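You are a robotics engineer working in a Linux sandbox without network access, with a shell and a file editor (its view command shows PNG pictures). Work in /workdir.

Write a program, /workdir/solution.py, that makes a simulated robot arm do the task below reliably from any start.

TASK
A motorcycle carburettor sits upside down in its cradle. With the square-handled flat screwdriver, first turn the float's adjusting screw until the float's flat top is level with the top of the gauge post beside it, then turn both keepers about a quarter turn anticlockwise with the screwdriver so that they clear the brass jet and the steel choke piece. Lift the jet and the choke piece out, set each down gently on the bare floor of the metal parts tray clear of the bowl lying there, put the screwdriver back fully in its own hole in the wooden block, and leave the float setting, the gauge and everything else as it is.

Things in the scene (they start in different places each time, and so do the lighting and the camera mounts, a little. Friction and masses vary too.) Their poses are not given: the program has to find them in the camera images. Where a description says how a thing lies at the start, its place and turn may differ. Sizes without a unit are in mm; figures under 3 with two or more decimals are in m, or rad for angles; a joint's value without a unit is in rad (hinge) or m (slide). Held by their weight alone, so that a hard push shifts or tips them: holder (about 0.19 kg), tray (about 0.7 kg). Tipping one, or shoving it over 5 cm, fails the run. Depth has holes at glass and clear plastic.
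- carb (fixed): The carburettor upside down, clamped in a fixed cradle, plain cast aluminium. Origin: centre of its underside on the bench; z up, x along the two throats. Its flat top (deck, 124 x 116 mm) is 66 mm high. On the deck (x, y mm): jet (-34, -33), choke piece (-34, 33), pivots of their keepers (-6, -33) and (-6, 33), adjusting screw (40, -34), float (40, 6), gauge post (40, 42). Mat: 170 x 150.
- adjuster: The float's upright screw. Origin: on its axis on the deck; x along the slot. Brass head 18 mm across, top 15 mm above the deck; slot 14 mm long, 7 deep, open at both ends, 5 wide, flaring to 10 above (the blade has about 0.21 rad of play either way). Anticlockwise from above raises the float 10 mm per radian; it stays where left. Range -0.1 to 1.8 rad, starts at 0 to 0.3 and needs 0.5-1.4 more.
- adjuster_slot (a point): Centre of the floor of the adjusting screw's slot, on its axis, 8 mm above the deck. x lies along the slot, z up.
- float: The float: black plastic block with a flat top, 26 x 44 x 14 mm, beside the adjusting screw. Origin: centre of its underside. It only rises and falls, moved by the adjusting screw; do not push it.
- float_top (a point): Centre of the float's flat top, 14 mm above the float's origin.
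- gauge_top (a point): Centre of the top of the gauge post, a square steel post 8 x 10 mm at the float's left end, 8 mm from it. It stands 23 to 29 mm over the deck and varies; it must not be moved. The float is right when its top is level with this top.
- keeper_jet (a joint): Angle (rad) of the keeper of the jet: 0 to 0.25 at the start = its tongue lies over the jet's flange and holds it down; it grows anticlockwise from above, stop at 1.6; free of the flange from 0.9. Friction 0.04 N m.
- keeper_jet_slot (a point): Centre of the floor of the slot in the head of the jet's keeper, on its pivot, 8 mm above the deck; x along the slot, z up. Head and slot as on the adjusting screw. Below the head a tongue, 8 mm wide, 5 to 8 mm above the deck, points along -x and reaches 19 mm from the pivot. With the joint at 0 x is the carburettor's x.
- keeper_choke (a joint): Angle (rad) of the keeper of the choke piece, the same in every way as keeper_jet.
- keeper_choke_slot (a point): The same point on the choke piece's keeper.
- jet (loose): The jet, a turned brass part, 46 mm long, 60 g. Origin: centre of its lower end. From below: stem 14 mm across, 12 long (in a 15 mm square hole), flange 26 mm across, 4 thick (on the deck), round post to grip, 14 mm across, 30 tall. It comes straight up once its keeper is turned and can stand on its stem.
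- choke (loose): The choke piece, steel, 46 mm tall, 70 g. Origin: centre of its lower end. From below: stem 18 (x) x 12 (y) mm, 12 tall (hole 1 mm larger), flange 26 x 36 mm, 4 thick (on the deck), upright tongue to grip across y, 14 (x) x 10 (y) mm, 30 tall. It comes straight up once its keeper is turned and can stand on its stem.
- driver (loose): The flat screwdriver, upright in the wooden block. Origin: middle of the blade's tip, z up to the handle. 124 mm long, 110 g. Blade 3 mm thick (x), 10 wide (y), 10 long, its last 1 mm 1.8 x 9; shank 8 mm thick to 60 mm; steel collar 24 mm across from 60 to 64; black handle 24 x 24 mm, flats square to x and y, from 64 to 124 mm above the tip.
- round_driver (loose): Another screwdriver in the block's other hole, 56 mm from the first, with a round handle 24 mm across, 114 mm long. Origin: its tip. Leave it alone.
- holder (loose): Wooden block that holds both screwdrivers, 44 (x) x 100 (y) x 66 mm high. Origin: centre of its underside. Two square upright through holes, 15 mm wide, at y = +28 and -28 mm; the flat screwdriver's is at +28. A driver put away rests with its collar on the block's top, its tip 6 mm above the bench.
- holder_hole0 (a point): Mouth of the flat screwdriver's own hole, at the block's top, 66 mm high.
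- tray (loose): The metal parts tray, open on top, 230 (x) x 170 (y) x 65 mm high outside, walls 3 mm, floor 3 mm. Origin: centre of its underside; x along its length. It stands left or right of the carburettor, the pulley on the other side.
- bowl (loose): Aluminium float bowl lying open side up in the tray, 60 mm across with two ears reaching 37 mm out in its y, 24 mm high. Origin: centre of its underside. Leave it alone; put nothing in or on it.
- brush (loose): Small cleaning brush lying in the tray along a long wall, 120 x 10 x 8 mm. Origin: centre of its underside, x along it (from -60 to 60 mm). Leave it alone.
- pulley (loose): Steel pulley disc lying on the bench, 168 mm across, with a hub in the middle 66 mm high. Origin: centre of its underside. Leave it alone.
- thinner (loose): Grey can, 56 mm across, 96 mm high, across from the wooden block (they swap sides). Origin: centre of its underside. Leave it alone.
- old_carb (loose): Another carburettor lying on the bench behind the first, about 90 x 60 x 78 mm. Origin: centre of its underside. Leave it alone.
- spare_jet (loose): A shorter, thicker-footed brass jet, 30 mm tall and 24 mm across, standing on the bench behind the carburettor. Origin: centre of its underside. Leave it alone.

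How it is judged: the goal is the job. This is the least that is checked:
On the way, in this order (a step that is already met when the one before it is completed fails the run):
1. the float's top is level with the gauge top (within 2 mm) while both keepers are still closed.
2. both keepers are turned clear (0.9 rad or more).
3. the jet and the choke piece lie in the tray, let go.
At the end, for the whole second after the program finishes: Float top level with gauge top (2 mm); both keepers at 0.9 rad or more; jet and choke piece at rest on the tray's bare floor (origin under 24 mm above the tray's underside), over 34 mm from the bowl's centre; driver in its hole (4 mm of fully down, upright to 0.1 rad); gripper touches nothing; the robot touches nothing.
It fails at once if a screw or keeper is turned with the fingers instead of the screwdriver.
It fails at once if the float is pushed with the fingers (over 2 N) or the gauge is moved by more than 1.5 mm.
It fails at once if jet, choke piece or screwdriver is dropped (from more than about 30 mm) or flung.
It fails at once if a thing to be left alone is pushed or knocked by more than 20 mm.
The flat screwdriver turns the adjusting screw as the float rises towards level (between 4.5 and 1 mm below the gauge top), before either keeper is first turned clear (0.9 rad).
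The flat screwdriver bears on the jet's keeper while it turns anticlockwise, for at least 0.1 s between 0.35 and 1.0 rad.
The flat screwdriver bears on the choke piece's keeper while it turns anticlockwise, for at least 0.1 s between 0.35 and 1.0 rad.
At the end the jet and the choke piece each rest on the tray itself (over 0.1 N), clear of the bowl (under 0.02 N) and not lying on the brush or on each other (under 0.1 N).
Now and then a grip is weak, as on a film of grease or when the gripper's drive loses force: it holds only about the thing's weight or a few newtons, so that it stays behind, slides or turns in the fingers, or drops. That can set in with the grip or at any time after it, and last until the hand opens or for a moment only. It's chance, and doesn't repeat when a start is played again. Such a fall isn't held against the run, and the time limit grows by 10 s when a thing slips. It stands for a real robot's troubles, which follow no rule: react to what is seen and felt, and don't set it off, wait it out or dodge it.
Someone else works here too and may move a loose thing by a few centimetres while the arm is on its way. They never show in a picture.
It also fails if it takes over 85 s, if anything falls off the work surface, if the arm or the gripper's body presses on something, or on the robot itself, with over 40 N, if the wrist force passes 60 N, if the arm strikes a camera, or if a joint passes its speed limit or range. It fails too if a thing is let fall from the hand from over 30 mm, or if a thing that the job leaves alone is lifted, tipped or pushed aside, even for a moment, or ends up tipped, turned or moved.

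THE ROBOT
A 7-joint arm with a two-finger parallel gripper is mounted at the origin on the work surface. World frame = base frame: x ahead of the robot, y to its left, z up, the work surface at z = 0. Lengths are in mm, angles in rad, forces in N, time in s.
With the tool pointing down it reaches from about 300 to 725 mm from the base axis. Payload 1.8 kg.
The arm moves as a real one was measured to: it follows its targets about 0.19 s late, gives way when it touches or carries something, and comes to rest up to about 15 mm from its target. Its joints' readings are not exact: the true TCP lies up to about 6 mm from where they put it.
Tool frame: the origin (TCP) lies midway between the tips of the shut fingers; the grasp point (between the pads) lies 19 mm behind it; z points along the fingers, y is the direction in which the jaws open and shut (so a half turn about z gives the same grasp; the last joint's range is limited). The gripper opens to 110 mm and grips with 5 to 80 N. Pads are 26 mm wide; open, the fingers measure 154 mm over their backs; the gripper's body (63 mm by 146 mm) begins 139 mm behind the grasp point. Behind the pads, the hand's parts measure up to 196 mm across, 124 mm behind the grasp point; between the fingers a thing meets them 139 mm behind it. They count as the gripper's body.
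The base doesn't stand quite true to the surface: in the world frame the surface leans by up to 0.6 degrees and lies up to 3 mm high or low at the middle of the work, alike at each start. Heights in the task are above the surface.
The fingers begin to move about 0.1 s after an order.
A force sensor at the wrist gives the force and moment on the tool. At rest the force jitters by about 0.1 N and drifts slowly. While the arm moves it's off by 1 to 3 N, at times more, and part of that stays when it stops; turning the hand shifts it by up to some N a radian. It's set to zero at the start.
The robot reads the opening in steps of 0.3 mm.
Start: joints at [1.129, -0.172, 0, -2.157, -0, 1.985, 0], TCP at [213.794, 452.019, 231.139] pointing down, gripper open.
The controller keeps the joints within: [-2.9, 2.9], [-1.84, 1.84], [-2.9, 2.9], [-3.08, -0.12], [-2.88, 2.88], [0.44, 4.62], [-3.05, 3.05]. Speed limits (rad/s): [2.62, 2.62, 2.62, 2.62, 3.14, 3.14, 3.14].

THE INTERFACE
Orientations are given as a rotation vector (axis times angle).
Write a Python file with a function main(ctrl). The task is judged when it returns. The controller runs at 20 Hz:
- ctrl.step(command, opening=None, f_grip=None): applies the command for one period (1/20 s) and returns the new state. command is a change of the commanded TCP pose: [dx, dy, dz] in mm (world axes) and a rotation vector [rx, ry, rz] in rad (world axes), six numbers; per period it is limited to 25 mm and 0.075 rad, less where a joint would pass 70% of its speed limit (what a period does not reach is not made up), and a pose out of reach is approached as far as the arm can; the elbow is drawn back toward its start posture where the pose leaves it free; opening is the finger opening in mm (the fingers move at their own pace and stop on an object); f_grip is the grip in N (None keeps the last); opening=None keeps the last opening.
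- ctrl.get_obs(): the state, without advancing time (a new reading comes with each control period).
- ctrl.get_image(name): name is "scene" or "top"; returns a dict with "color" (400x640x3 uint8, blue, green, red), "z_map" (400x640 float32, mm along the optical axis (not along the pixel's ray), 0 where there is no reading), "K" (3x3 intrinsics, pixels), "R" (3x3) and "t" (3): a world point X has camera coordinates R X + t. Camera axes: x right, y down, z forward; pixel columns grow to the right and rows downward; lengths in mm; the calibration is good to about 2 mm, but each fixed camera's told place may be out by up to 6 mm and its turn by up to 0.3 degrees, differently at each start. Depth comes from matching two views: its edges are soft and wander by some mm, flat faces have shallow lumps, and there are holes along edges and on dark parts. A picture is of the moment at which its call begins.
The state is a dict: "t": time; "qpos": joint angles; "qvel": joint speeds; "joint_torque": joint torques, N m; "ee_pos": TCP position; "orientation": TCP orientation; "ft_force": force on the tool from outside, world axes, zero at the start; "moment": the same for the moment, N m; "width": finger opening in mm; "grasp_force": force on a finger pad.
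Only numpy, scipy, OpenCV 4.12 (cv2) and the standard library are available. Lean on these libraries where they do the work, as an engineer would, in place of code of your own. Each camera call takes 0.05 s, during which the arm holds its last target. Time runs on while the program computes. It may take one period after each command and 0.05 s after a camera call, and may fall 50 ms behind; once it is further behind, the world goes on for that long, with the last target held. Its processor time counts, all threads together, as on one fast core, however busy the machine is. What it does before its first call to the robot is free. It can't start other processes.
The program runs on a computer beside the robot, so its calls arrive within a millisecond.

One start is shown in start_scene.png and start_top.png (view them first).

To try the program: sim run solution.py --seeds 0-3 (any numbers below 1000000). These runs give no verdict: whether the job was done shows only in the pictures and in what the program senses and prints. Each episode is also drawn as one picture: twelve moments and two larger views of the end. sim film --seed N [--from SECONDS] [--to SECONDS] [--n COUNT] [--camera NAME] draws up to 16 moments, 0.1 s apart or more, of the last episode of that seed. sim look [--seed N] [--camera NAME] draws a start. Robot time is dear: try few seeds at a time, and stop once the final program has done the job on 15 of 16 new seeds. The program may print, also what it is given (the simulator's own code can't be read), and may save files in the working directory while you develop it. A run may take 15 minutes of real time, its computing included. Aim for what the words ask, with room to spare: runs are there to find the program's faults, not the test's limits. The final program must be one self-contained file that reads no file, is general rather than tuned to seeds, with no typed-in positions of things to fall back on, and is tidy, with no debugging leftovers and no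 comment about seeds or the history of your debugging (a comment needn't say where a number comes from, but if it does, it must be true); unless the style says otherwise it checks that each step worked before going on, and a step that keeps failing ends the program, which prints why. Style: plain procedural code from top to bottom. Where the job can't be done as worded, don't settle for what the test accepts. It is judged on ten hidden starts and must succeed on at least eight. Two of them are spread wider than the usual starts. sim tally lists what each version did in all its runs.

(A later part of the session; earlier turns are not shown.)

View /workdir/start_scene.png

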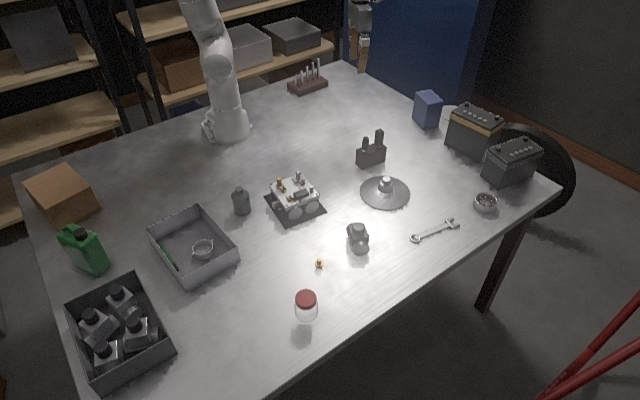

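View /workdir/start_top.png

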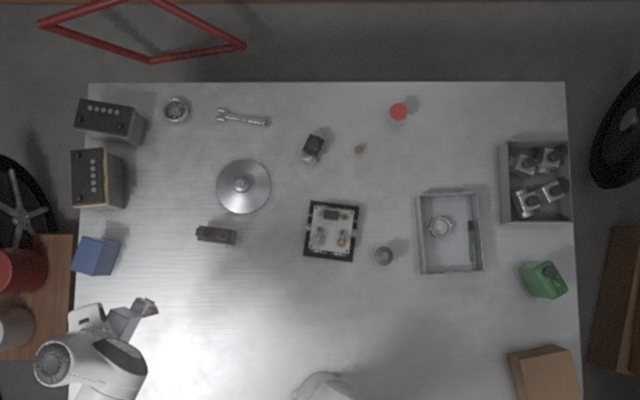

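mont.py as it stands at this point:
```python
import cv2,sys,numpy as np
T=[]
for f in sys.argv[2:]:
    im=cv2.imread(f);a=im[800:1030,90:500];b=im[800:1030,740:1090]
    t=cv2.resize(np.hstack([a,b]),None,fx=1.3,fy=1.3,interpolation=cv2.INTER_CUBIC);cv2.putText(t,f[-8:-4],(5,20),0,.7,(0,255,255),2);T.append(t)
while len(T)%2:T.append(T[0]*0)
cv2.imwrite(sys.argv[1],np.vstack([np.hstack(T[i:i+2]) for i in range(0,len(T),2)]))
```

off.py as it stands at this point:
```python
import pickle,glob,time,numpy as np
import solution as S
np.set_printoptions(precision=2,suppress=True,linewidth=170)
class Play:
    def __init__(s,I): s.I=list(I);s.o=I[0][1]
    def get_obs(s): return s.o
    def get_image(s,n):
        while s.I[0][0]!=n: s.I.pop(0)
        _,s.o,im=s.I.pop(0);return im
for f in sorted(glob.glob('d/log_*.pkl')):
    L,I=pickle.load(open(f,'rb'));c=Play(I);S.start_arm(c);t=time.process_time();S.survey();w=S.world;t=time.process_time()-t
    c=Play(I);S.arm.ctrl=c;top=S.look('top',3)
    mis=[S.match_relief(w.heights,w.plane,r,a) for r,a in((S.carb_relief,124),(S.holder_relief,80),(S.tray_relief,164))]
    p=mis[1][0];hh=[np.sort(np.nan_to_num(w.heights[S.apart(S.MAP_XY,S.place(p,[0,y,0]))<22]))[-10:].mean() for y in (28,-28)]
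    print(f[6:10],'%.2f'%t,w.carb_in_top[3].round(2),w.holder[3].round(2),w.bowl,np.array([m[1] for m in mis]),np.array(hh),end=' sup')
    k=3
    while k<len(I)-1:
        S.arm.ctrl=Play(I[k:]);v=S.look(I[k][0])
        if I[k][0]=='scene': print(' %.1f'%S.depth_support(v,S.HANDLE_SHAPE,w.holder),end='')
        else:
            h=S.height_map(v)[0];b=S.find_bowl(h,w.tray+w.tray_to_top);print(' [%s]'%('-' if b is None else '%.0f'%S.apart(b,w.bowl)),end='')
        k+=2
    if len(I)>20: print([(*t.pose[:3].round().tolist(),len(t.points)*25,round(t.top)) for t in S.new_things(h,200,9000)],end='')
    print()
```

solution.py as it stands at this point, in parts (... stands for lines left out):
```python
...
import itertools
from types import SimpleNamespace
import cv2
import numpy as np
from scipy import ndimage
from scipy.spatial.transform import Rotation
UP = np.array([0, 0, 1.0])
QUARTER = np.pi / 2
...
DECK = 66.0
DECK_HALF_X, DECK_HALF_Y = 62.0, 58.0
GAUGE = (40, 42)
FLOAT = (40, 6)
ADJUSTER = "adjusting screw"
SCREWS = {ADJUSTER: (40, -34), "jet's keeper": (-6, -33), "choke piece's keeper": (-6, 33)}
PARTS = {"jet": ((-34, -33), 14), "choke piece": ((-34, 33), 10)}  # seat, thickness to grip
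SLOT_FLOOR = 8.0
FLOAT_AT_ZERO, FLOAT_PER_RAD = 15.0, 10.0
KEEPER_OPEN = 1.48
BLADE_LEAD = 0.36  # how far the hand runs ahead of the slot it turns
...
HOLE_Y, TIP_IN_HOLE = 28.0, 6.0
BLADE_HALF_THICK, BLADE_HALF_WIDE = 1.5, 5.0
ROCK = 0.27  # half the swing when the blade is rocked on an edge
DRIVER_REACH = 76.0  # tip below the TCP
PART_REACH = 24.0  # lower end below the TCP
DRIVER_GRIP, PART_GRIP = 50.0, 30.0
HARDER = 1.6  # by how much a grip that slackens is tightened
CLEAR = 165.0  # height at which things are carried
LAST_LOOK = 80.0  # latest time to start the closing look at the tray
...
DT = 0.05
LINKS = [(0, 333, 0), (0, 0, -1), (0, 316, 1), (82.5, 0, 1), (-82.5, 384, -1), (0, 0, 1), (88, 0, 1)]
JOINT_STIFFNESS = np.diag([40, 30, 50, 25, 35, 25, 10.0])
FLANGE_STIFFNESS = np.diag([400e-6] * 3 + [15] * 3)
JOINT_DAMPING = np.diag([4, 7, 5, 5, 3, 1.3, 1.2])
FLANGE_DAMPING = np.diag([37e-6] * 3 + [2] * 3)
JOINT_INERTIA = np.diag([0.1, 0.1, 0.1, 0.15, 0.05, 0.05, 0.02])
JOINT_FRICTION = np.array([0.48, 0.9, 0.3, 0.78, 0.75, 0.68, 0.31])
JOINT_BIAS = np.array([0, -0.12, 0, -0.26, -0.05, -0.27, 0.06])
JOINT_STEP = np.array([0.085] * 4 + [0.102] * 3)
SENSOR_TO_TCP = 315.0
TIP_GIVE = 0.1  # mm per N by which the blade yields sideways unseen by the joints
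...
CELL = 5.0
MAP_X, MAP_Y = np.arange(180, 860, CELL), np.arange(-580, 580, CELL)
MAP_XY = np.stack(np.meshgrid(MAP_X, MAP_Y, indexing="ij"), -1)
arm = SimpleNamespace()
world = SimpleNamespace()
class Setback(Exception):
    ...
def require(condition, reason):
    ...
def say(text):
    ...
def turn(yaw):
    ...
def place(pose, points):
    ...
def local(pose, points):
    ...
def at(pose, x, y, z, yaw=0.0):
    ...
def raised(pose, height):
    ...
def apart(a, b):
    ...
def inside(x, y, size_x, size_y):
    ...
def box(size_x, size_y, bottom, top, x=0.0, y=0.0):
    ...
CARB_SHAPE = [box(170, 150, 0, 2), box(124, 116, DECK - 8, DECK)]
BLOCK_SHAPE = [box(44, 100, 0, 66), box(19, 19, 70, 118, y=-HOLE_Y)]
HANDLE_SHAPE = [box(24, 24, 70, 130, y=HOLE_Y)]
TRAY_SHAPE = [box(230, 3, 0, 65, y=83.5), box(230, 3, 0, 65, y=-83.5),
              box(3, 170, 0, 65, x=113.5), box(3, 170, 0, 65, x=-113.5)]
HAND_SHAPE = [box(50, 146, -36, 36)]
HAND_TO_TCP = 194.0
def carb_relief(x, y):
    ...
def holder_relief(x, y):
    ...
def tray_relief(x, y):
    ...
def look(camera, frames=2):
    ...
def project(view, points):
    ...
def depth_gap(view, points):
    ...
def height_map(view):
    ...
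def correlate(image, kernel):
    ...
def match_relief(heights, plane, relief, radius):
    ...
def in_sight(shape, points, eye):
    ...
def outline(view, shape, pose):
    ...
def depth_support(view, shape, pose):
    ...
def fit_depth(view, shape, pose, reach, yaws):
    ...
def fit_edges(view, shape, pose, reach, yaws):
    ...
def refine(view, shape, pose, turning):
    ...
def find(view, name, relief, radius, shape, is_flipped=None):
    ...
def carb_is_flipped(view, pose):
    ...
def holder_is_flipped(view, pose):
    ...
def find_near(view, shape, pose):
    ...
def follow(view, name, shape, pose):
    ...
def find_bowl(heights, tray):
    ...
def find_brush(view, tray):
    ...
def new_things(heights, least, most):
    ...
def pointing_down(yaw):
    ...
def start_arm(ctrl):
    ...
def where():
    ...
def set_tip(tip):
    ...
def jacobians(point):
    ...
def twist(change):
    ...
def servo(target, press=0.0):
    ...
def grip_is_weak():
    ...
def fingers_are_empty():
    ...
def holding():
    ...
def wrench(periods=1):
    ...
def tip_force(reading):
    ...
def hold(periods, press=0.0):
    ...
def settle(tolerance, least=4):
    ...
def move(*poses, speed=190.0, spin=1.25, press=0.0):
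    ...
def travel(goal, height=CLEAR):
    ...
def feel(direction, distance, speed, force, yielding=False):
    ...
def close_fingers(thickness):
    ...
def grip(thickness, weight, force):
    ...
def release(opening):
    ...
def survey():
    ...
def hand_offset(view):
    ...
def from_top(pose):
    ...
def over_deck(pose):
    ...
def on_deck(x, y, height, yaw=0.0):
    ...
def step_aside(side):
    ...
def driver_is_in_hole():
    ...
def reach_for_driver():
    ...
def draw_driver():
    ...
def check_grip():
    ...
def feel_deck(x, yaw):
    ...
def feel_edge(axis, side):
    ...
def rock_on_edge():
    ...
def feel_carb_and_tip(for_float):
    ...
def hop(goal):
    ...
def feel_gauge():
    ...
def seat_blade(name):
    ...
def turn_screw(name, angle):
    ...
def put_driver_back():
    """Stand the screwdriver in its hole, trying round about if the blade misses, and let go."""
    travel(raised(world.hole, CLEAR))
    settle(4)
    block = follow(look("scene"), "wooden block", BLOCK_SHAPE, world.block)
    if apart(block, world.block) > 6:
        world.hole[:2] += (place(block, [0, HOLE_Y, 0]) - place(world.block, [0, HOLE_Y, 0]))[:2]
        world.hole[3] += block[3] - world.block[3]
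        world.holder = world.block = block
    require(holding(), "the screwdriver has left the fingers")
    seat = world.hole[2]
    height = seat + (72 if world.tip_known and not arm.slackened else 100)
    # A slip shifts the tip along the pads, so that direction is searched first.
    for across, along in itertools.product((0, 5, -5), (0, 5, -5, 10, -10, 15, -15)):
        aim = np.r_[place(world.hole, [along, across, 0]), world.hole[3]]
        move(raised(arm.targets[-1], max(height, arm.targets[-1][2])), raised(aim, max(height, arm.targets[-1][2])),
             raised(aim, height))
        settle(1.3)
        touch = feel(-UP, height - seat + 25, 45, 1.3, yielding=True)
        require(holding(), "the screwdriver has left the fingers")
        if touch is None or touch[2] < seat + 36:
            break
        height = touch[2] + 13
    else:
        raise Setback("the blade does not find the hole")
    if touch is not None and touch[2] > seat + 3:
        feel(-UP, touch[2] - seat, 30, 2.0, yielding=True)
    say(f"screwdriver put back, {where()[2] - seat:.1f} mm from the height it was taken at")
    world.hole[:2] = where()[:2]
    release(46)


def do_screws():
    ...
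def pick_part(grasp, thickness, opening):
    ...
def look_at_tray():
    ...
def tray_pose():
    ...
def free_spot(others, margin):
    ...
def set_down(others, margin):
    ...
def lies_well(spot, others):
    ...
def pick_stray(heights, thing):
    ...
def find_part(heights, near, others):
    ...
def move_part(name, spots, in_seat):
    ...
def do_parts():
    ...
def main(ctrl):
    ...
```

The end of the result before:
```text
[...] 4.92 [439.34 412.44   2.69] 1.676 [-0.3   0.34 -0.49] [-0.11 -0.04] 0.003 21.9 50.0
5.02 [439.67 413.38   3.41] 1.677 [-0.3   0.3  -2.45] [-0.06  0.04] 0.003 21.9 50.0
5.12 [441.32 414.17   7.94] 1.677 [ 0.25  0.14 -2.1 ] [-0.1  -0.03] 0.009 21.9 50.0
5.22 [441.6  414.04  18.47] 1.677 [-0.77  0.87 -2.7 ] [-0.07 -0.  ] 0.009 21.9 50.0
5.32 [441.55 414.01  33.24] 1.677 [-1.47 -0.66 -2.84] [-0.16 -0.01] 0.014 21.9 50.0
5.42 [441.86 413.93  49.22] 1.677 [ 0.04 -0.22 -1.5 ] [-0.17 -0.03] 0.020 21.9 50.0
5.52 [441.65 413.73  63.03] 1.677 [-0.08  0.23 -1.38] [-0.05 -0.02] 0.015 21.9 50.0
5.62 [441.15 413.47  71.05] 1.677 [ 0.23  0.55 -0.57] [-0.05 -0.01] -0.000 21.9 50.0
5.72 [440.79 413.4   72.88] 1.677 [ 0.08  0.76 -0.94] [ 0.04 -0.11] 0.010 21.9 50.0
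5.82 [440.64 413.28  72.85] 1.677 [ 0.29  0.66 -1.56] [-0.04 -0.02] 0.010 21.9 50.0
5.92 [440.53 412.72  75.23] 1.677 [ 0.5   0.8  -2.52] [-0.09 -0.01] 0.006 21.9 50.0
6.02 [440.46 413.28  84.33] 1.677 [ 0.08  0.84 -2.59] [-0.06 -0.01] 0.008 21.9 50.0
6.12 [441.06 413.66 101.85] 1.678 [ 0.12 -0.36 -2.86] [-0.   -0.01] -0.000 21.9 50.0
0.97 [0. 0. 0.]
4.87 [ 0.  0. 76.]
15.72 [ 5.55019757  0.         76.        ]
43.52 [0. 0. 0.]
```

```bash
cd /workdir && cat > off5.py <<'EOF'
exec(open('off.py').read().split('for f in')[0])
S.say=lambda t:None
for f in sorted(glob.glob('d/log_*.pkl')):
    try: L,I=pickle.load(open(f,'rb'))
    except Exception: continue
    if len(I)<9 or I[7][1]['t']<25 or I[7][0]!='scene': continue
    S.start_arm(Play(I));S.survey();w=S.world;h0=w.holder
    S.arm.ctrl=Play(I[5:]);v=S.look('scene');h=S.follow(v,'b',S.BLOCK_SHAPE+S.HANDLE_SHAPE,w.holder);b=S.refine(v,S.BLOCK_SHAPE,h,False)
    S.arm.ctrl=Play(I[7:]);v2=S.look('scene');b2=S.follow(v2,'b',S.BLOCK_SHAPE,b)
    print(f[6:10],h[:2],S.local(h,h0),S.local(h,b),S.local(b,b2),'%.1f'%S.apart(b,b2),'%.2f'%(b2[3]-b[3]))
EOF
python3 off5.py
```

```text
1545 [ 375.23 -313.5 ] [-0.33  0.08 -0.31] [-0.22 -0.67  0.22] [-1.31  1.03 -1.66] 1.7 0.00
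1648 [436.18 201.22] [ 0.22 -0.13 -1.95] [ 0.07 -0.15  1.2 ] [-0.25  0.3  -0.3 ] 0.4 0.00
1798 [392.12 375.11] [ 0.5  -0.5  -0.61] [ 0.45 -0.6   0.52] [ 0.28 -0.37  0.32] 0.5 0.00
1982 [416.17 252.32] [ 0.1  -0.07  0.09] [ 0.14 -0.1   0.12] [-0.03  0.02 -0.03] 0.0 0.00
2572 [ 304.07 -358.47] [ 0.49 -0.11 -2.81] [-0.12 -0.73  0.43] [ 0.07 -0.26 -0.84] 0.3 0.00
2781 [348.73 329.84] [-0.93  1.34 -1.12] [ 0.16 -0.23  0.19] [ 0.16 -0.23  0.19] 0.3 0.00
3206 [440.34 386.19] [0.23 4.88 1.1 ] [ 0.26 -0.47  1.45] [ 0.57  6.04 -0.37] 6.1 0.00
3244 [461.97 330.19] [-0.34  0.3  -1.41] [ 0.33 -0.3   1.42] [-0.29  0.18 -0.25] 0.3 0.00
3311 [486.02 405.65] [ 0.37 -0.36  0.36] [-0.33 -2.3   1.74] [-1.17  2.52 -2.76] 2.8 0.00
3416 [335.23 390.38] [-0.96  0.62 -0.77] [0.7  0.66 0.26] [-0.59  0.38 -0.47] 0.7 0.00
3574 [342.77 252.38] [-0.69  0.77  0.38] [-0.03 -0.04  1.1 ] [ 0.11 -0.06 -1.01] 0.1 0.00
3701 [ 363.63 -287.71] [-0.04 -0.18 -1.02] [ 0.35 -0.71  0.56] [-0.62  0.54 -1.8 ] 0.8 0.00
3716 [ 314.46 -369.9 ] [ 0.01 -0.47  1.36] [-0.47 -0.35  0.95] [ 0.45 -0.11  0.4 ] 0.5 0.00
3809 [347.31 337.13] [-0.1   0.06 -0.07] [ 0.    1.12 -1.47] [ 0.29  0.95 -1.25] 1.0 0.00
3959 [ 315.9  -392.22] [ 0. -0.  0.] [0.49 0.2  1.35] [-0.2  -0.22 -1.1 ] 0.3 0.00
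3969 [ 369.97 -248.99] [-0.12  0.63 -1.42] [-0.23  0.21  0.77] [-0.04  0.01 -0.04] 0.0 0.00
3971 [463.54 232.19] [-0.55  0.53 -1.65] [ 0.17 -0.19  1.27] [-4.14 -1.03  0.19] 4.3 0.00
4024 [ 353.55 -393.84] [ 0.29 -0.64  0.52] [ 0.52 -0.63  0.73] [0.47 0.24 1.37] 0.5 0.00
4037 [408.98 330.1 ] [-0.15 -1.14  2.43] [-0.05 -1.2   2.53] [-1.02  0.59  0.28] 1.2 0.00
4122 [350.71 323.4 ] [ 0.12 -0.21  2.35] [-0.18 -0.03  2.13] [ 0.07  0.02 -1.08] 0.1 0.00
4767 [322.3  278.03] [-0.63  0.67 -0.65] [-0.71 -0.6   1.07] [ 0.36 -0.37 -0.74] 0.5 0.00
4842 [347.73 403.49] [-0.45  0.55 -0.46] [-1.96 -3.4   0.63] [-0.42  0.52 -0.44] 0.7 0.00
4888 [ 311.51 -327.43] [-0.93 -0.12  1.43] [-0.76 -1.07  1.04] [ 1.05  0.81 -1.72] 1.3 0.00
4969 [447.5  350.74] [-0.12  1.47 -0.7 ] [ 1.19  0.15 -0.49] [-0.57  0.48  0.56] 0.7 0.00
5072 [ 392.94 -216.56] [-0.7  -0.5  -0.23] [ 0.23 -0.09  0.23] [-0.24  0.1  -0.24] 0.3 0.00
5283 [ 395.16 -224.44] [ 1.15  0.01 -0.31] [ 0.64 -0.54 -0.27] [-0.55  0.31 -0.56] 0.6 0.00
5576 [479.59 330.88] [ 0.65 -0.58  0.64] [ 0.31 -0.27  0.31] [ 0.18 -0.16  0.18] 0.2 0.00
5580 [301.48 344.7 ] [-0.3  -0.83 -1.01] [ 2.73  1.84 -3.5 ] [-0.9   0.69 -0.76] 1.1 0.00
5592 [402.89 247.78] [ 0.19 -0.15  0.18] [ 0.07 -0.05  0.06] [-0.57  0.47 -1.66] 0.7 0.00
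6046 [ 375.11 -220.89] [-1.11  0.84 -0.2 ] [ 0.64 -0.38  0.65] [-0.69  0.41 -0.7 ] 0.8 0.00
6217 [ 356.58 -247.28] [ 1.14 -0.22 -0.01] [ 0.25 -0.02  0.22] [ 0.33 -0.16 -0.72] 0.4 0.00
6447 [ 311.01 -327.85] [ 0.03  0.48 -1.3 ] [-0.26  0.28  0.7 ] [ 0.71 -0.38 -0.29] 0.8 0.00
```

```bash
cd /workdir && sed -i 's/if apart(block, world.block) > 6:/if apart(block, world.block) > 12:/' solution.py && sed -n '690,790p;945,1070p' solution.py; grep -n -i "seed\|debug\|open(\|pickle" solution.py
```

```bash
cd /workdir && sim run solution.py --seeds 200-207
```

```text
    require(holding(), "the screwdriver has left the fingers")
    require(not arm.slackened, "the grip on the screwdriver slackened")


def feel_deck(x, yaw):
    """Touch the deck, for its height or the tip's place along the hand, and try the grip by pressing."""
    arm.slackened = False
    start = 16 if world.as_grasped else 30
    height = CLEAR if apart(where(), world.carb) > 100 else world.carb[2] + DECK + 55
    travel(on_deck(x, 0, start, yaw), height)
    settle(4)
    touch = feel(-UP, start + 22, 28, 1.1)
    require(touch is not None, "the blade did not feel the deck")
    world.as_grasped &= abs(over_deck(touch)) < 12
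    if world.as_grasped and not world.carb_felt:
        world.carb[2] += np.clip(over_deck(touch), -6, 6)
    set_tip(arm.tip + over_deck(touch) * UP)
    move(arm.targets[-1] - [0, 0, 1.5, 0], press=1)
    check_grip()
    require(over_deck(where()) > -0.6, "the screwdriver gives way in the fingers")


def feel_edge(axis, side):
    """Touch one of the deck's edges from outside; returns the tip's pose."""
    check_grip()
    settle(3)
    touch = feel(-side * turn(world.carb[3])[:, axis], 30, 25, 0.8)
    check_grip()
    require(touch is not None, "the blade did not feel the deck's edge")
    return touch


def rock_on_edge():
    """Rock the blade's flat on the deck's near edge. Returns the tip's x and yaw as it lies flat.

    There the contact jumps from one end of the blade to the other, which puts a kink in the tip's path.
    """
    pressed = local(world.carb, feel_edge(0, -1))[0] + 8
    move(on_deck(pressed, 0, -5, QUARTER + ROCK))
    poses, _ = move(on_deck(pressed, 0, -5, QUARTER - ROCK), spin=0.6)
    check_grip()
    yaws = poses[:, 3] - on_deck(0, 0, 0, QUARTER)[3]
    rocking = np.abs(yaws) < ROCK - 0.025
    tips = poses[:, :3] + TIP_GIVE * tip_force(np.array(arm.wrenches[-len(poses):]))
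    yaws, xs = yaws[rocking], local(world.carb, tips[rocking])[:, 0]
    kinks = np.linspace(-0.17, 0.17, 69)
    fits = [np.linalg.lstsq(np.c_[np.ones_like(yaws), yaws - kink, np.abs(yaws - kink)], xs, rcond=None)
            for kink in kinks]
    best = np.argmin([misfit.sum() if misfit.size else np.inf for _, misfit, _, _ in fits])
    x, _, sharpness = fits[best][0]
    require(0.25 < -sharpness / BLADE_HALF_WIDE < 1.5, "the blade did not rock on the deck's edge")
    return x, kinks[best]


def feel_carb_and_tip(for_float):
    """Find the deck's place (once) and how the blade sits in the hand (after every grasp or slip).

    The blade's flat is on the hand's axis whatever the grasp, so it finds the deck's edges; the
    narrow side then tells how far the tip is off that axis along the pads. Only the float needs
    the blade's twist in the hand.
    """
    x, yaw = (3, QUARTER + ROCK) if for_float else (-25, 0)
    outside = -DECK_HALF_X - 17
    feel_deck(x, yaw)
    move(on_deck(x, 0, 14, yaw), on_deck(outside - 2, 0, 14, yaw), on_deck(outside, 0, -5, yaw))
    if for_float:
        x, world.twist = rock_on_edge()
        if not world.carb_felt:
            world.carb[:3] = place(world.carb, [x + DECK_HALF_X + BLADE_HALF_THICK, 0, 0])
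        poses, torques = move(on_deck(outside, 0, -5, QUARTER - ROCK), on_deck(outside, 0, -5))
        steady = np.abs(poses[:, 3] - poses[-1, 3] - 0.66) < 0.55
        world.idle_torque = np.polyfit(poses[steady, 3], torques[steady], 1)
    touch = feel_edge(0, -1)
    offset = -(local(world.carb, touch)[0] + DECK_HALF_X + BLADE_HALF_WIDE) * np.cos(touch[3] - world.carb[3])
    set_tip(arm.tip + [offset, 0, 0])
    if world.as_grasped:
        world.hole[:3] += pointing_down(world.hole[3]).apply([offset, 0, 0])
    if not world.carb_felt:
        side = world.free_side
        y = side * (DECK_HALF_Y + 17)
        move(on_deck(outside + 4, 0, -5), on_deck(outside + 4, 0, 10), on_deck(outside + 8, y, 10),
             on_deck(-40, y, 10), on_deck(-40, y, -5))
        y = local(world.carb, feel_edge(1, side))[1]
        world.carb[:3] = place(world.carb, [0, y - side * (DECK_HALF_Y + BLADE_HALF_THICK), 0])
    x, y, z = local(world.carb, arm.targets[-1])
    move(at(world.carb, 1.05 * x, 1.05 * y, z))
    world.carb_felt = world.tip_known = True
    world.as_grasped = False


def hop(goal):
    """Carry the tip across the deck, over whatever may stand in the way."""
    start = arm.targets[-1]
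    over_posts = max(local(world.carb, start)[0], local(world.carb, goal)[0]) > 15 or over_deck(start) > 20
    height = world.carb[2] + DECK + (42 if over_posts else 25)
    move(raised(start, height), raised(goal, height), goal)


def feel_gauge():
    hop(on_deck(*GAUGE, 32))
    settle(1.5)
    """Stand the held part in the tray; returns its spot in the tray's frame."""
    pickup = raised(arm.targets[-1], CLEAR)
    for _ in range(3):
        look_at_tray()
        spot, tray = free_spot(others, margin), world.tray
        travel(at(tray_pose(), *spot, 125))
        hold(4)
        require(holding(), "it fell on the way")
        world.tray = follow(look("scene"), "tray", TRAY_SHAPE, tray)
        if apart(world.tray, tray) < 8:
            break
        travel(pickup)
        hold(4)
    else:
        raise Setback("the tray keeps moving")
    move(at(tray_pose(), *spot, 3 + PART_REACH + 24))
    settle(3)
    touch = feel(-UP, 55, 30, 1.0)
    require(holding(), "it fell into the tray")
    require(touch is not None, "it does not meet the tray's floor")
    release(max(arm.obs["width"] + 10, 32))
    return spot


def lies_well(spot, others):
    """Whether a part at a spot in the tray's frame is on the floor, clear of the bowl, brush and other part."""
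    return (inside(*spot, 216, 156) and apart(spot, world.bowl) > 54 and apart(spot, world.brush).min() > 20
            and all(apart(spot, other) > 35 for other in others))


def pick_stray(heights, thing):
    """Pick up a fallen part, with the hand turned so that the fingers have room."""
    around = np.where(np.isnan(heights), world.heights, heights) - thing.pose[2]
    around[np.isnan(around) | (ndimage.binary_dilation(thing.cells) & (around < thing.top + 3))] = 0
    grasps = []
    for shift, yaw in itertools.product((0, 8, -8), (0, 0.4, -0.4, QUARTER, 0.8, -0.8, 1.2, -1.2)):
        pose, thickness = thing.pose + [0, 0, 0, yaw], 30 + 16 * abs(np.sin(yaw))
        pose[:3] = place(pose, [shift, 0, 0])
        x, y, _ = np.moveaxis(local(pose, np.dstack([MAP_XY, around])), -1, 0)
        grasps.append((max(9, around[inside(x, y, 34, thickness + 72)].max()), pose, thickness))
    obstacle, pose, thickness = min(grasps, key=lambda grasp: grasp[0])
    require(obstacle < 20, "the fingers have no room round it")
    pick_part(at(from_top(pose), 0, 0, max(5, thing.top - 20)), thickness - 4, thickness + 22)


def find_part(heights, near, others):
    """The new thing of a part's size that is nearest to a point, other than the other part and the float."""
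    tray, float_top = world.tray + world.tray_to_top, place(world.carb_in_top, [*FLOAT, 0])
    things = [thing for thing in new_things(heights, 150, 2200)
              if (apart(thing.pose, float_top) > 20 or thing.top > 18)
              and all(apart(local(tray, thing.pose), other) > 20 for other in others)]
    require(things, "cannot see where it is")
    return min(things, key=lambda thing: apart(from_top(thing.pose), near))


def move_part(name, spots, in_seat):
    """Bring a part to the tray, from its seat or from where it has fallen; records its spot."""
    seat, thickness = PARTS[name]
    others = [spot for other, spot in spots.items() if other != name]
    near = arm.targets[-1] if name not in spots else at(tray_pose(), *spots[name], 0)
    for _ in range(4):
        try:
            if not in_seat:
                heights = step_aside(world.free_side)
                look_at_tray()
                in_seat = np.nanmax(heights[apart(MAP_XY, place(world.carb_in_top, [*seat, 0])) < 8]) > DECK + 22
            if in_seat:
                pick_part(on_deck(*seat, PART_REACH - 12), thickness, 32)
                spots[name] = set_down(others, 40)
            else:
                thing = find_part(heights, near, others)
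                spots[name] = local(world.tray + world.tray_to_top, thing.pose)[:2]
                if not lies_well(spots[name], others):
                    pick_stray(heights, thing)
                    spots[name] = set_down(others, 50)
            say(f"{name} is in the tray")
            return
        except Setback as setback:
            say(f"setback with the {name}: {setback}")
            near, in_seat = arm.targets[-1], False
            if holding():
                feel(-UP, 150, 40, 1.0)
            release(arm.obs["width"] + 20)
    raise Setback(f"moving the {name} keeps failing")


def do_parts():
    spots = {}
    for name in PARTS:
        move_part(name, spots, True)
    if arm.obs["t"] < LAST_LOOK:
        heights = step_aside(world.free_side)
        look_at_tray()
        for name in PARTS:
            spot = place(world.tray + world.tray_to_top, [*spots[name], 0])
            standing = np.nanmax(heights[apart(MAP_XY, spot) < 12]) > 30
            if not standing or apart(spots[name], world.bowl) < 52:
                say(f"the {name} is not standing clear where it was left")
                move_part(name, spots, False)
    else:
        say("no time is left for a last look at the tray")
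    if arm.targets[-1][2] < CLEAR:
        move(raised(arm.targets[-1], CLEAR))
        hold(4)


def main(ctrl):
    start_arm(ctrl)
    try:
        survey()
        do_screws()
        do_parts()
        say("done")
    except Setback as setback:
        say(f"stopped: {setback}")
```

```text
seed 200: ran (68.73 s, 0.58 s of it while the program computed)
  peaks (forces smoothed over 0.04 s; joint_speed as a share of its limit): {'wrist_N': 8.87, 'joint_speed': 0.43}
  printed:
      9.1 s  setback: the grip on the screwdriver slackened
     23.4 s  gauge top is 23.8 mm over the deck
     27.5 s  adjusting screw turned to 0.87 rad against 0.052 N m
     32.3 s  jet's keeper turned to 1.47 rad against 0.052 N m
     37.3 s  choke piece's keeper turned to 1.47 rad against 0.055 N m
     44.2 s  screwdriver put back, 3.5 mm from the height it was taken at
     55.2 s  jet is in the tray
     64.4 s  choke piece is in the tray
     67.4 s  done
seed 201: ran (68.3 s, 0.75 s of it while the program computed)
  peaks (forces smoothed over 0.04 s; joint_speed as a share of its limit): {'wrist_N': 7.86, 'joint_speed': 0.43}
  printed:
     20.6 s  gauge top is 26.8 mm over the deck
     24.8 s  adjusting screw turned to 1.16 rad against 0.059 N m
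     29.8 s  jet's keeper turned to 1.47 rad against 0.054 N m
     35.6 s  choke piece's keeper turned to 1.47 rad against 0.058 N m
     41.6 s  screwdriver put back, -0.3 mm from the height it was taken at
     53.1 s  jet is in the tray
     57.0 s  the grip is weak: gripping afresh
     63.8 s  choke piece is in the tray
     67.0 s  done
seed 202: ran (65.27 s, 0.77 s of it while the program computed)
  peaks (forces smoothed over 0.04 s; joint_speed as a share of its limit): {'wrist_N': 9.34, 'joint_speed': 0.49}
  printed:
     21.1 s  gauge top is 28.6 mm over the deck
     25.4 s  adjusting screw turned to 1.35 rad against 0.052 N m
     30.5 s  jet's keeper turned to 1.47 rad against 0.053 N m
     35.6 s  choke piece's keeper turned to 1.47 rad against 0.056 N m
     40.3 s  screwdriver put back, -0.2 mm from the height it was taken at
     51.3 s  jet is in the tray
     60.9 s  choke piece is in the tray
     64.0 s  done
seed 203: ran (67.0 s, 0.65 s of it while the program computed)
  peaks (forces smoothed over 0.04 s; joint_speed as a share of its limit): {'wrist_N': 8.27, 'joint_speed': 0.43}
  printed:
     20.7 s  gauge top is 26.8 mm over the deck
     24.8 s  adjusting screw turned to 1.17 rad against 0.054 N m
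     29.8 s  jet's keeper turned to 1.47 rad against 0.053 N m
     35.0 s  choke piece's keeper turned to 1.47 rad against 0.056 N m
     41.1 s  screwdriver put back, -0.3 mm from the height it was taken at
     52.8 s  jet is in the tray
     62.5 s  choke piece is in the tray
     65.7 s  done
seed 204: ran (65.71 s, 0.61 s of it while the program computed)
  peaks (forces smoothed over 0.04 s; joint_speed as a share of its limit): {'wrist_N': 9.15, 'joint_speed': 0.43}
  printed:
     20.0 s  gauge top is 24.7 mm over the deck
     24.0 s  adjusting screw turned to 0.96 rad against 0.047 N m
     28.8 s  jet's keeper turned to 1.47 rad against 0.058 N m
     33.9 s  choke piece's keeper turned to 1.47 rad against 0.056 N m
     39.3 s  screwdriver put back, -0.2 mm from the height it was taken at
     50.7 s  jet is in the tray
     61.0 s  choke piece is in the tray
     64.4 s  done
seed 205: ran (68.13 s, 0.68 s of it while the program computed)
  peaks (forces smoothed over 0.04 s; joint_speed as a share of its limit): {'wrist_N': 8.24, 'joint_speed': 0.49}
  printed:
     20.8 s  gauge top is 28.9 mm over the deck
     25.1 s  adjusting screw turned to 1.38 rad against 0.061 N m
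     30.2 s  jet's keeper turned to 1.47 rad against 0.053 N m
     35.3 s  choke piece's keeper turned to 1.47 rad against 0.062 N m
     41.1 s  screwdriver put back, -0.3 mm from the height it was taken at
     52.5 s  jet is in the tray
     63.0 s  choke piece is in the tray
     66.8 s  done
seed 206: ran (74.77 s, 0.72 s of it while the program computed)
  peaks (forces smoothed over 0.04 s; joint_speed as a share of its limit): {'wrist_N': 8.72, 'joint_speed': 0.51}
  printed:
      5.6 s  setback: the grip on the screwdriver slackened
     10.7 s  screwdriver put back, -14.8 mm from the height it was taken at
     28.8 s  gauge top is 23.5 mm over the deck
     32.7 s  adjusting screw turned to 0.85 rad against 0.045 N m
     37.5 s  jet's keeper turned to 1.46 rad against 0.052 N m
     42.7 s  choke piece's keeper turned to 1.47 rad against 0.050 N m
     48.7 s  screwdriver put back, -0.4 mm from the height it was taken at
     54.1 s  the grip is weak: gripping afresh
     61.1 s  jet is in the tray
     70.4 s  choke piece is in the tray
     73.5 s  done
seed 207: ran (68.36 s, 0.71 s of it while the program computed)
  peaks (forces smoothed over 0.04 s; joint_speed as a share of its limit): {'wrist_N': 8.38, 'joint_speed': 0.48}
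  printed:
     21.6 s  gauge top is 23.6 mm over the deck
     25.6 s  adjusting screw turned to 0.85 rad against 0.051 N m
     31.0 s  jet's keeper turned to 1.46 rad against 0.052 N m
     36.8 s  choke piece's keeper turned to 1.46 rad against 0.050 N m
     41.4 s  screwdriver put back, -0.6 mm from the height it was taken at
     52.6 s  jet is in the tray
     56.9 s  the grip is weak: gripping afresh
     63.8 s  choke piece is in the tray
     67.1 s  done
seed 200 drawn, picture: /workdir/pics/film_70_200.png
seed 201 drawn, picture: /workdir/pics/film_70_201.png
seed 202 drawn, picture: /workdir/pics/film_70_202.png
seed 203 drawn, picture: /workdir/pics/film_70_203.png
seed 204 drawn, picture: /workdir/pics/film_70_204.png
seed 205 drawn, picture: /workdir/pics/film_70_205.png
seed 206 drawn, picture: /workdir/pics/film_70_206.png
seed 207 drawn, picture: /workdir/pics/film_70_207.png
8 run
```

```bash
cd /workdir && sim run solution.py --seeds 208-215 | grep -v drawn; python3 mont.py a.png pics/film_*_20[0-7].png; python3 mont.py b.png pics/film_*_20[89].png pics/film_*_21?.png; sim tally | tail -2
```

View /workdir/a.png

View /workdir/b.png

```text
seed 208: ran (68.42 s, 0.67 s of it while the program computed)
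  peaks (forces smoothed over 0.04 s; joint_speed as a share of its limit): {'wrist_N': 9.58, 'joint_speed': 0.55}
  printed:
     22.2 s  gauge top is 26.7 mm over the deck
     26.3 s  adjusting screw turned to 1.16 rad against 0.059 N m
     31.3 s  jet's keeper turned to 1.47 rad against 0.055 N m
     37.0 s  choke piece's keeper turned to 1.46 rad against 0.056 N m
     42.2 s  screwdriver put back, -0.3 mm from the height it was taken at
     53.3 s  jet is in the tray
     63.8 s  choke piece is in the tray
     67.1 s  done
seed 209: ran (75.45 s, 0.75 s of it while the program computed)
  peaks (forces smoothed over 0.04 s; joint_speed as a share of its limit): {'wrist_N': 8.46, 'joint_speed': 0.54}
  printed:
     10.2 s  setback: the grip on the screwdriver slackened
     24.5 s  gauge top is 27.2 mm over the deck
     28.6 s  adjusting screw turned to 1.21 rad against 0.052 N m
     34.0 s  jet's keeper turned to 1.47 rad against 0.059 N m
     39.1 s  choke piece's keeper turned to 1.47 rad against 0.053 N m
     49.6 s  screwdriver put back, 4.0 mm from the height it was taken at
     60.5 s  jet is in the tray
     70.8 s  choke piece is in the tray
     74.2 s  done
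seed 210: ran (66.23 s, 0.62 s of it while the program computed)
  peaks (forces smoothed over 0.04 s; joint_speed as a share of its limit): {'wrist_N': 9.32, 'joint_speed': 0.5}
  printed:
     21.3 s  gauge top is 29.4 mm over the deck
     25.6 s  adjusting screw turned to 1.42 rad against 0.064 N m
     30.8 s  jet's keeper turned to 1.47 rad against 0.059 N m
     36.1 s  choke piece's keeper turned to 1.47 rad against 0.059 N m
     41.3 s  screwdriver put back, -0.3 mm from the height it was taken at
     52.3 s  jet is in the tray
     61.8 s  choke piece is in the tray
     64.9 s  done
seed 211: ran (66.58 s, 0.68 s of it while the program computed)
  peaks (forces smoothed over 0.04 s; joint_speed as a share of its limit): {'wrist_N': 9.96, 'joint_speed': 0.6}
  printed:
     21.9 s  gauge top is 28.6 mm over the deck
     26.2 s  adjusting screw turned to 1.35 rad against 0.058 N m
     31.4 s  jet's keeper turned to 1.47 rad against 0.062 N m
     36.6 s  choke piece's keeper turned to 1.47 rad against 0.062 N m
     41.8 s  screwdriver put back, -0.2 mm from the height it was taken at
     52.8 s  jet is in the tray
     62.1 s  choke piece is in the tray
     65.3 s  done
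seed 212: ran (65.47 s, 0.67 s of it while the program computed)
  peaks (forces smoothed over 0.04 s; joint_speed as a share of its limit): {'wrist_N': 8.9, 'joint_speed': 0.43}
  printed:
     20.5 s  gauge top is 28.2 mm over the deck
     24.7 s  adjusting screw turned to 1.31 rad against 0.060 N m
     29.8 s  jet's keeper turned to 1.47 rad against 0.056 N m
     35.0 s  choke piece's keeper turned to 1.47 rad against 0.061 N m
     39.7 s  screwdriver put back, -0.2 mm from the height it was taken at
     50.7 s  jet is in the tray
     60.9 s  choke piece is in the tray
     64.2 s  done
seed 213: ran (65.93 s, 0.68 s of it while the program computed)
  peaks (forces smoothed over 0.04 s; joint_speed as a share of its limit): {'wrist_N': 8.58, 'joint_speed': 0.43}
  printed:
     20.1 s  gauge top is 27.5 mm over the deck
     24.8 s  adjusting screw turned to 1.24 rad against 0.053 N m
     29.9 s  jet's keeper turned to 1.47 rad against 0.062 N m
     35.1 s  choke piece's keeper turned to 1.47 rad against 0.053 N m
     40.1 s  screwdriver put back, -0.3 mm from the height it was taken at
     51.1 s  jet is in the tray
     61.3 s  choke piece is in the tray
     64.6 s  done
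seed 214: ran (64.27 s, 0.62 s of it while the program computed)
  peaks (forces smoothed over 0.04 s; joint_speed as a share of its limit): {'wrist_N': 9.41, 'joint_speed': 0.5}
  printed:
     20.1 s  gauge top is 27.2 mm over the deck
     24.2 s  adjusting screw turned to 1.21 rad against 0.056 N m
     29.3 s  jet's keeper turned to 1.47 rad against 0.058 N m
     34.4 s  choke piece's keeper turned to 1.47 rad against 0.058 N m
     39.6 s  screwdriver put back, -0.2 mm from the height it was taken at
     50.6 s  jet is in the tray
     59.9 s  choke piece is in the tray
     63.0 s  done
seed 215: ran (65.88 s, 0.63 s of it while the program computed)
  peaks (forces smoothed over 0.04 s; joint_speed as a share of its limit): {'wrist_N': 8.28, 'joint_speed': 0.45}
  printed:
     20.6 s  gauge top is 25.0 mm over the deck
     24.5 s  adjusting screw turned to 0.99 rad against 0.057 N m
     29.4 s  jet's keeper turned to 1.47 rad against 0.052 N m
     34.6 s  choke piece's keeper turned to 1.47 rad against 0.055 N m
     40.4 s  screwdriver put back, -0.2 mm from the height it was taken at
     51.7 s  jet is in the tray
     61.4 s  choke piece is in the tray
     64.6 s  done
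8 run
version 19, dev.py: 1 runs, on seeds 104; peak wrist force 10 N, highest fall 0 mm, largest shift of a thing to be left alone 0 mm
version 20, solution.py as it stands: 16 runs, on seeds 200-215; peak wrist force 10 N, highest fall 0 mm, largest shift of a thing to be left alone 2 mm
```

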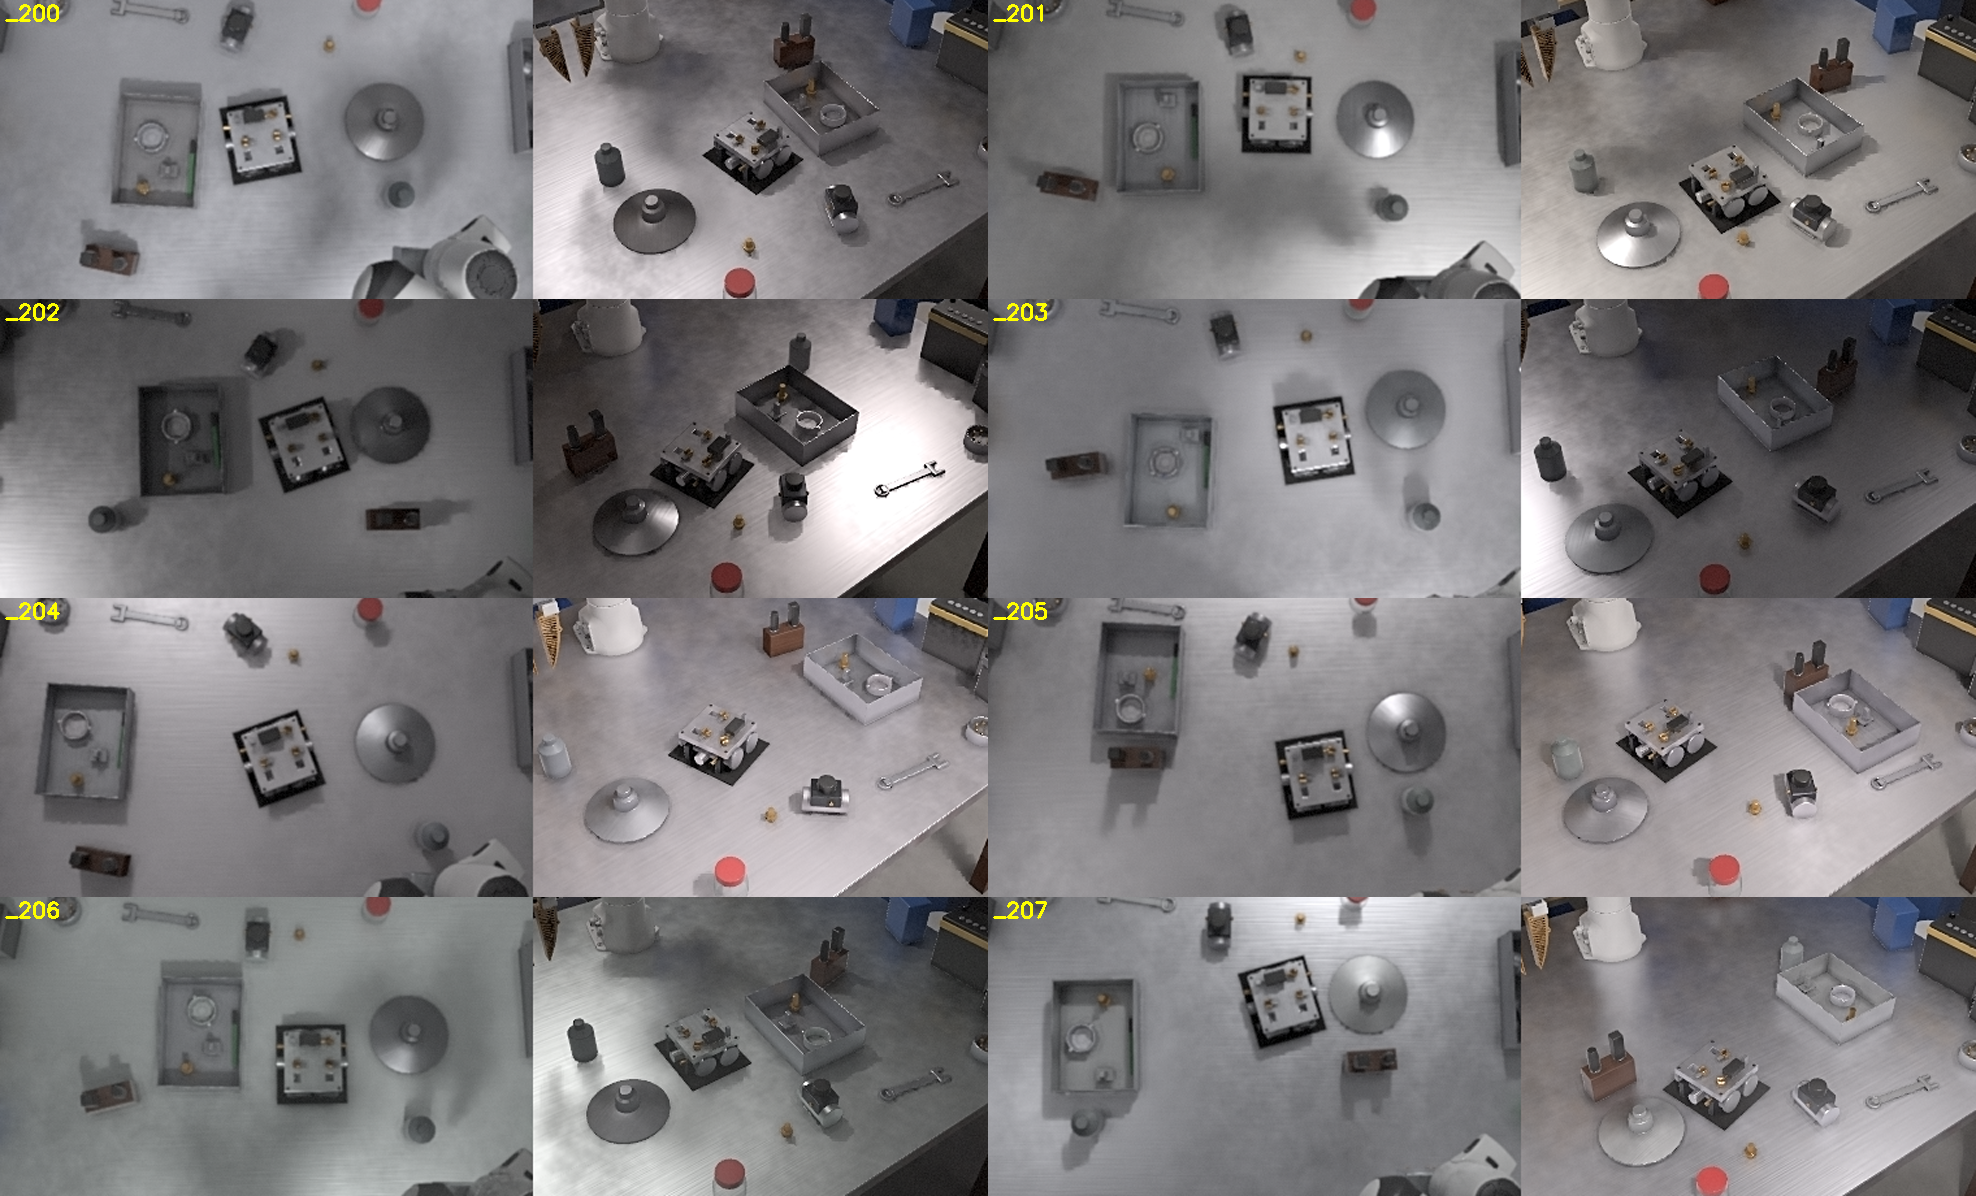

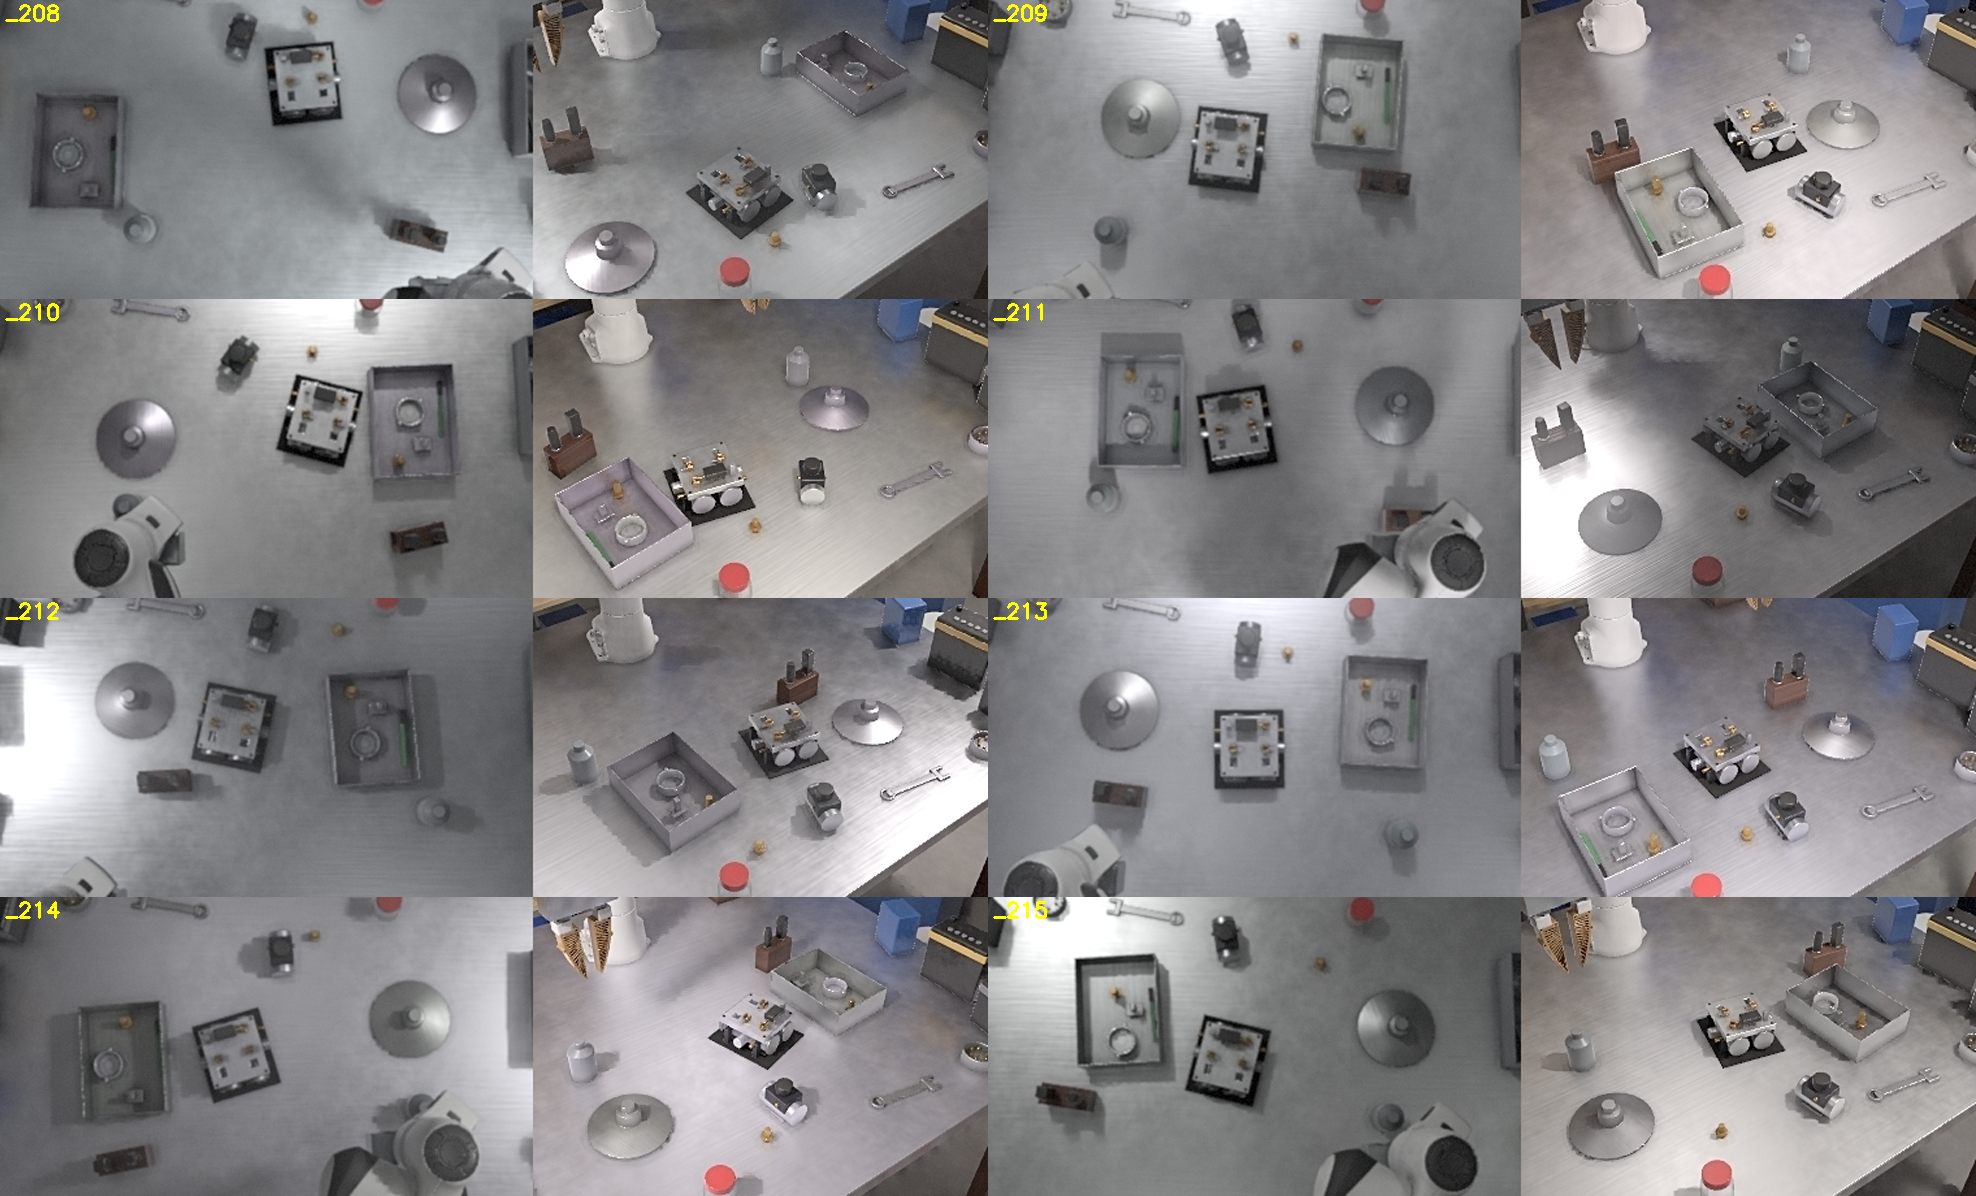

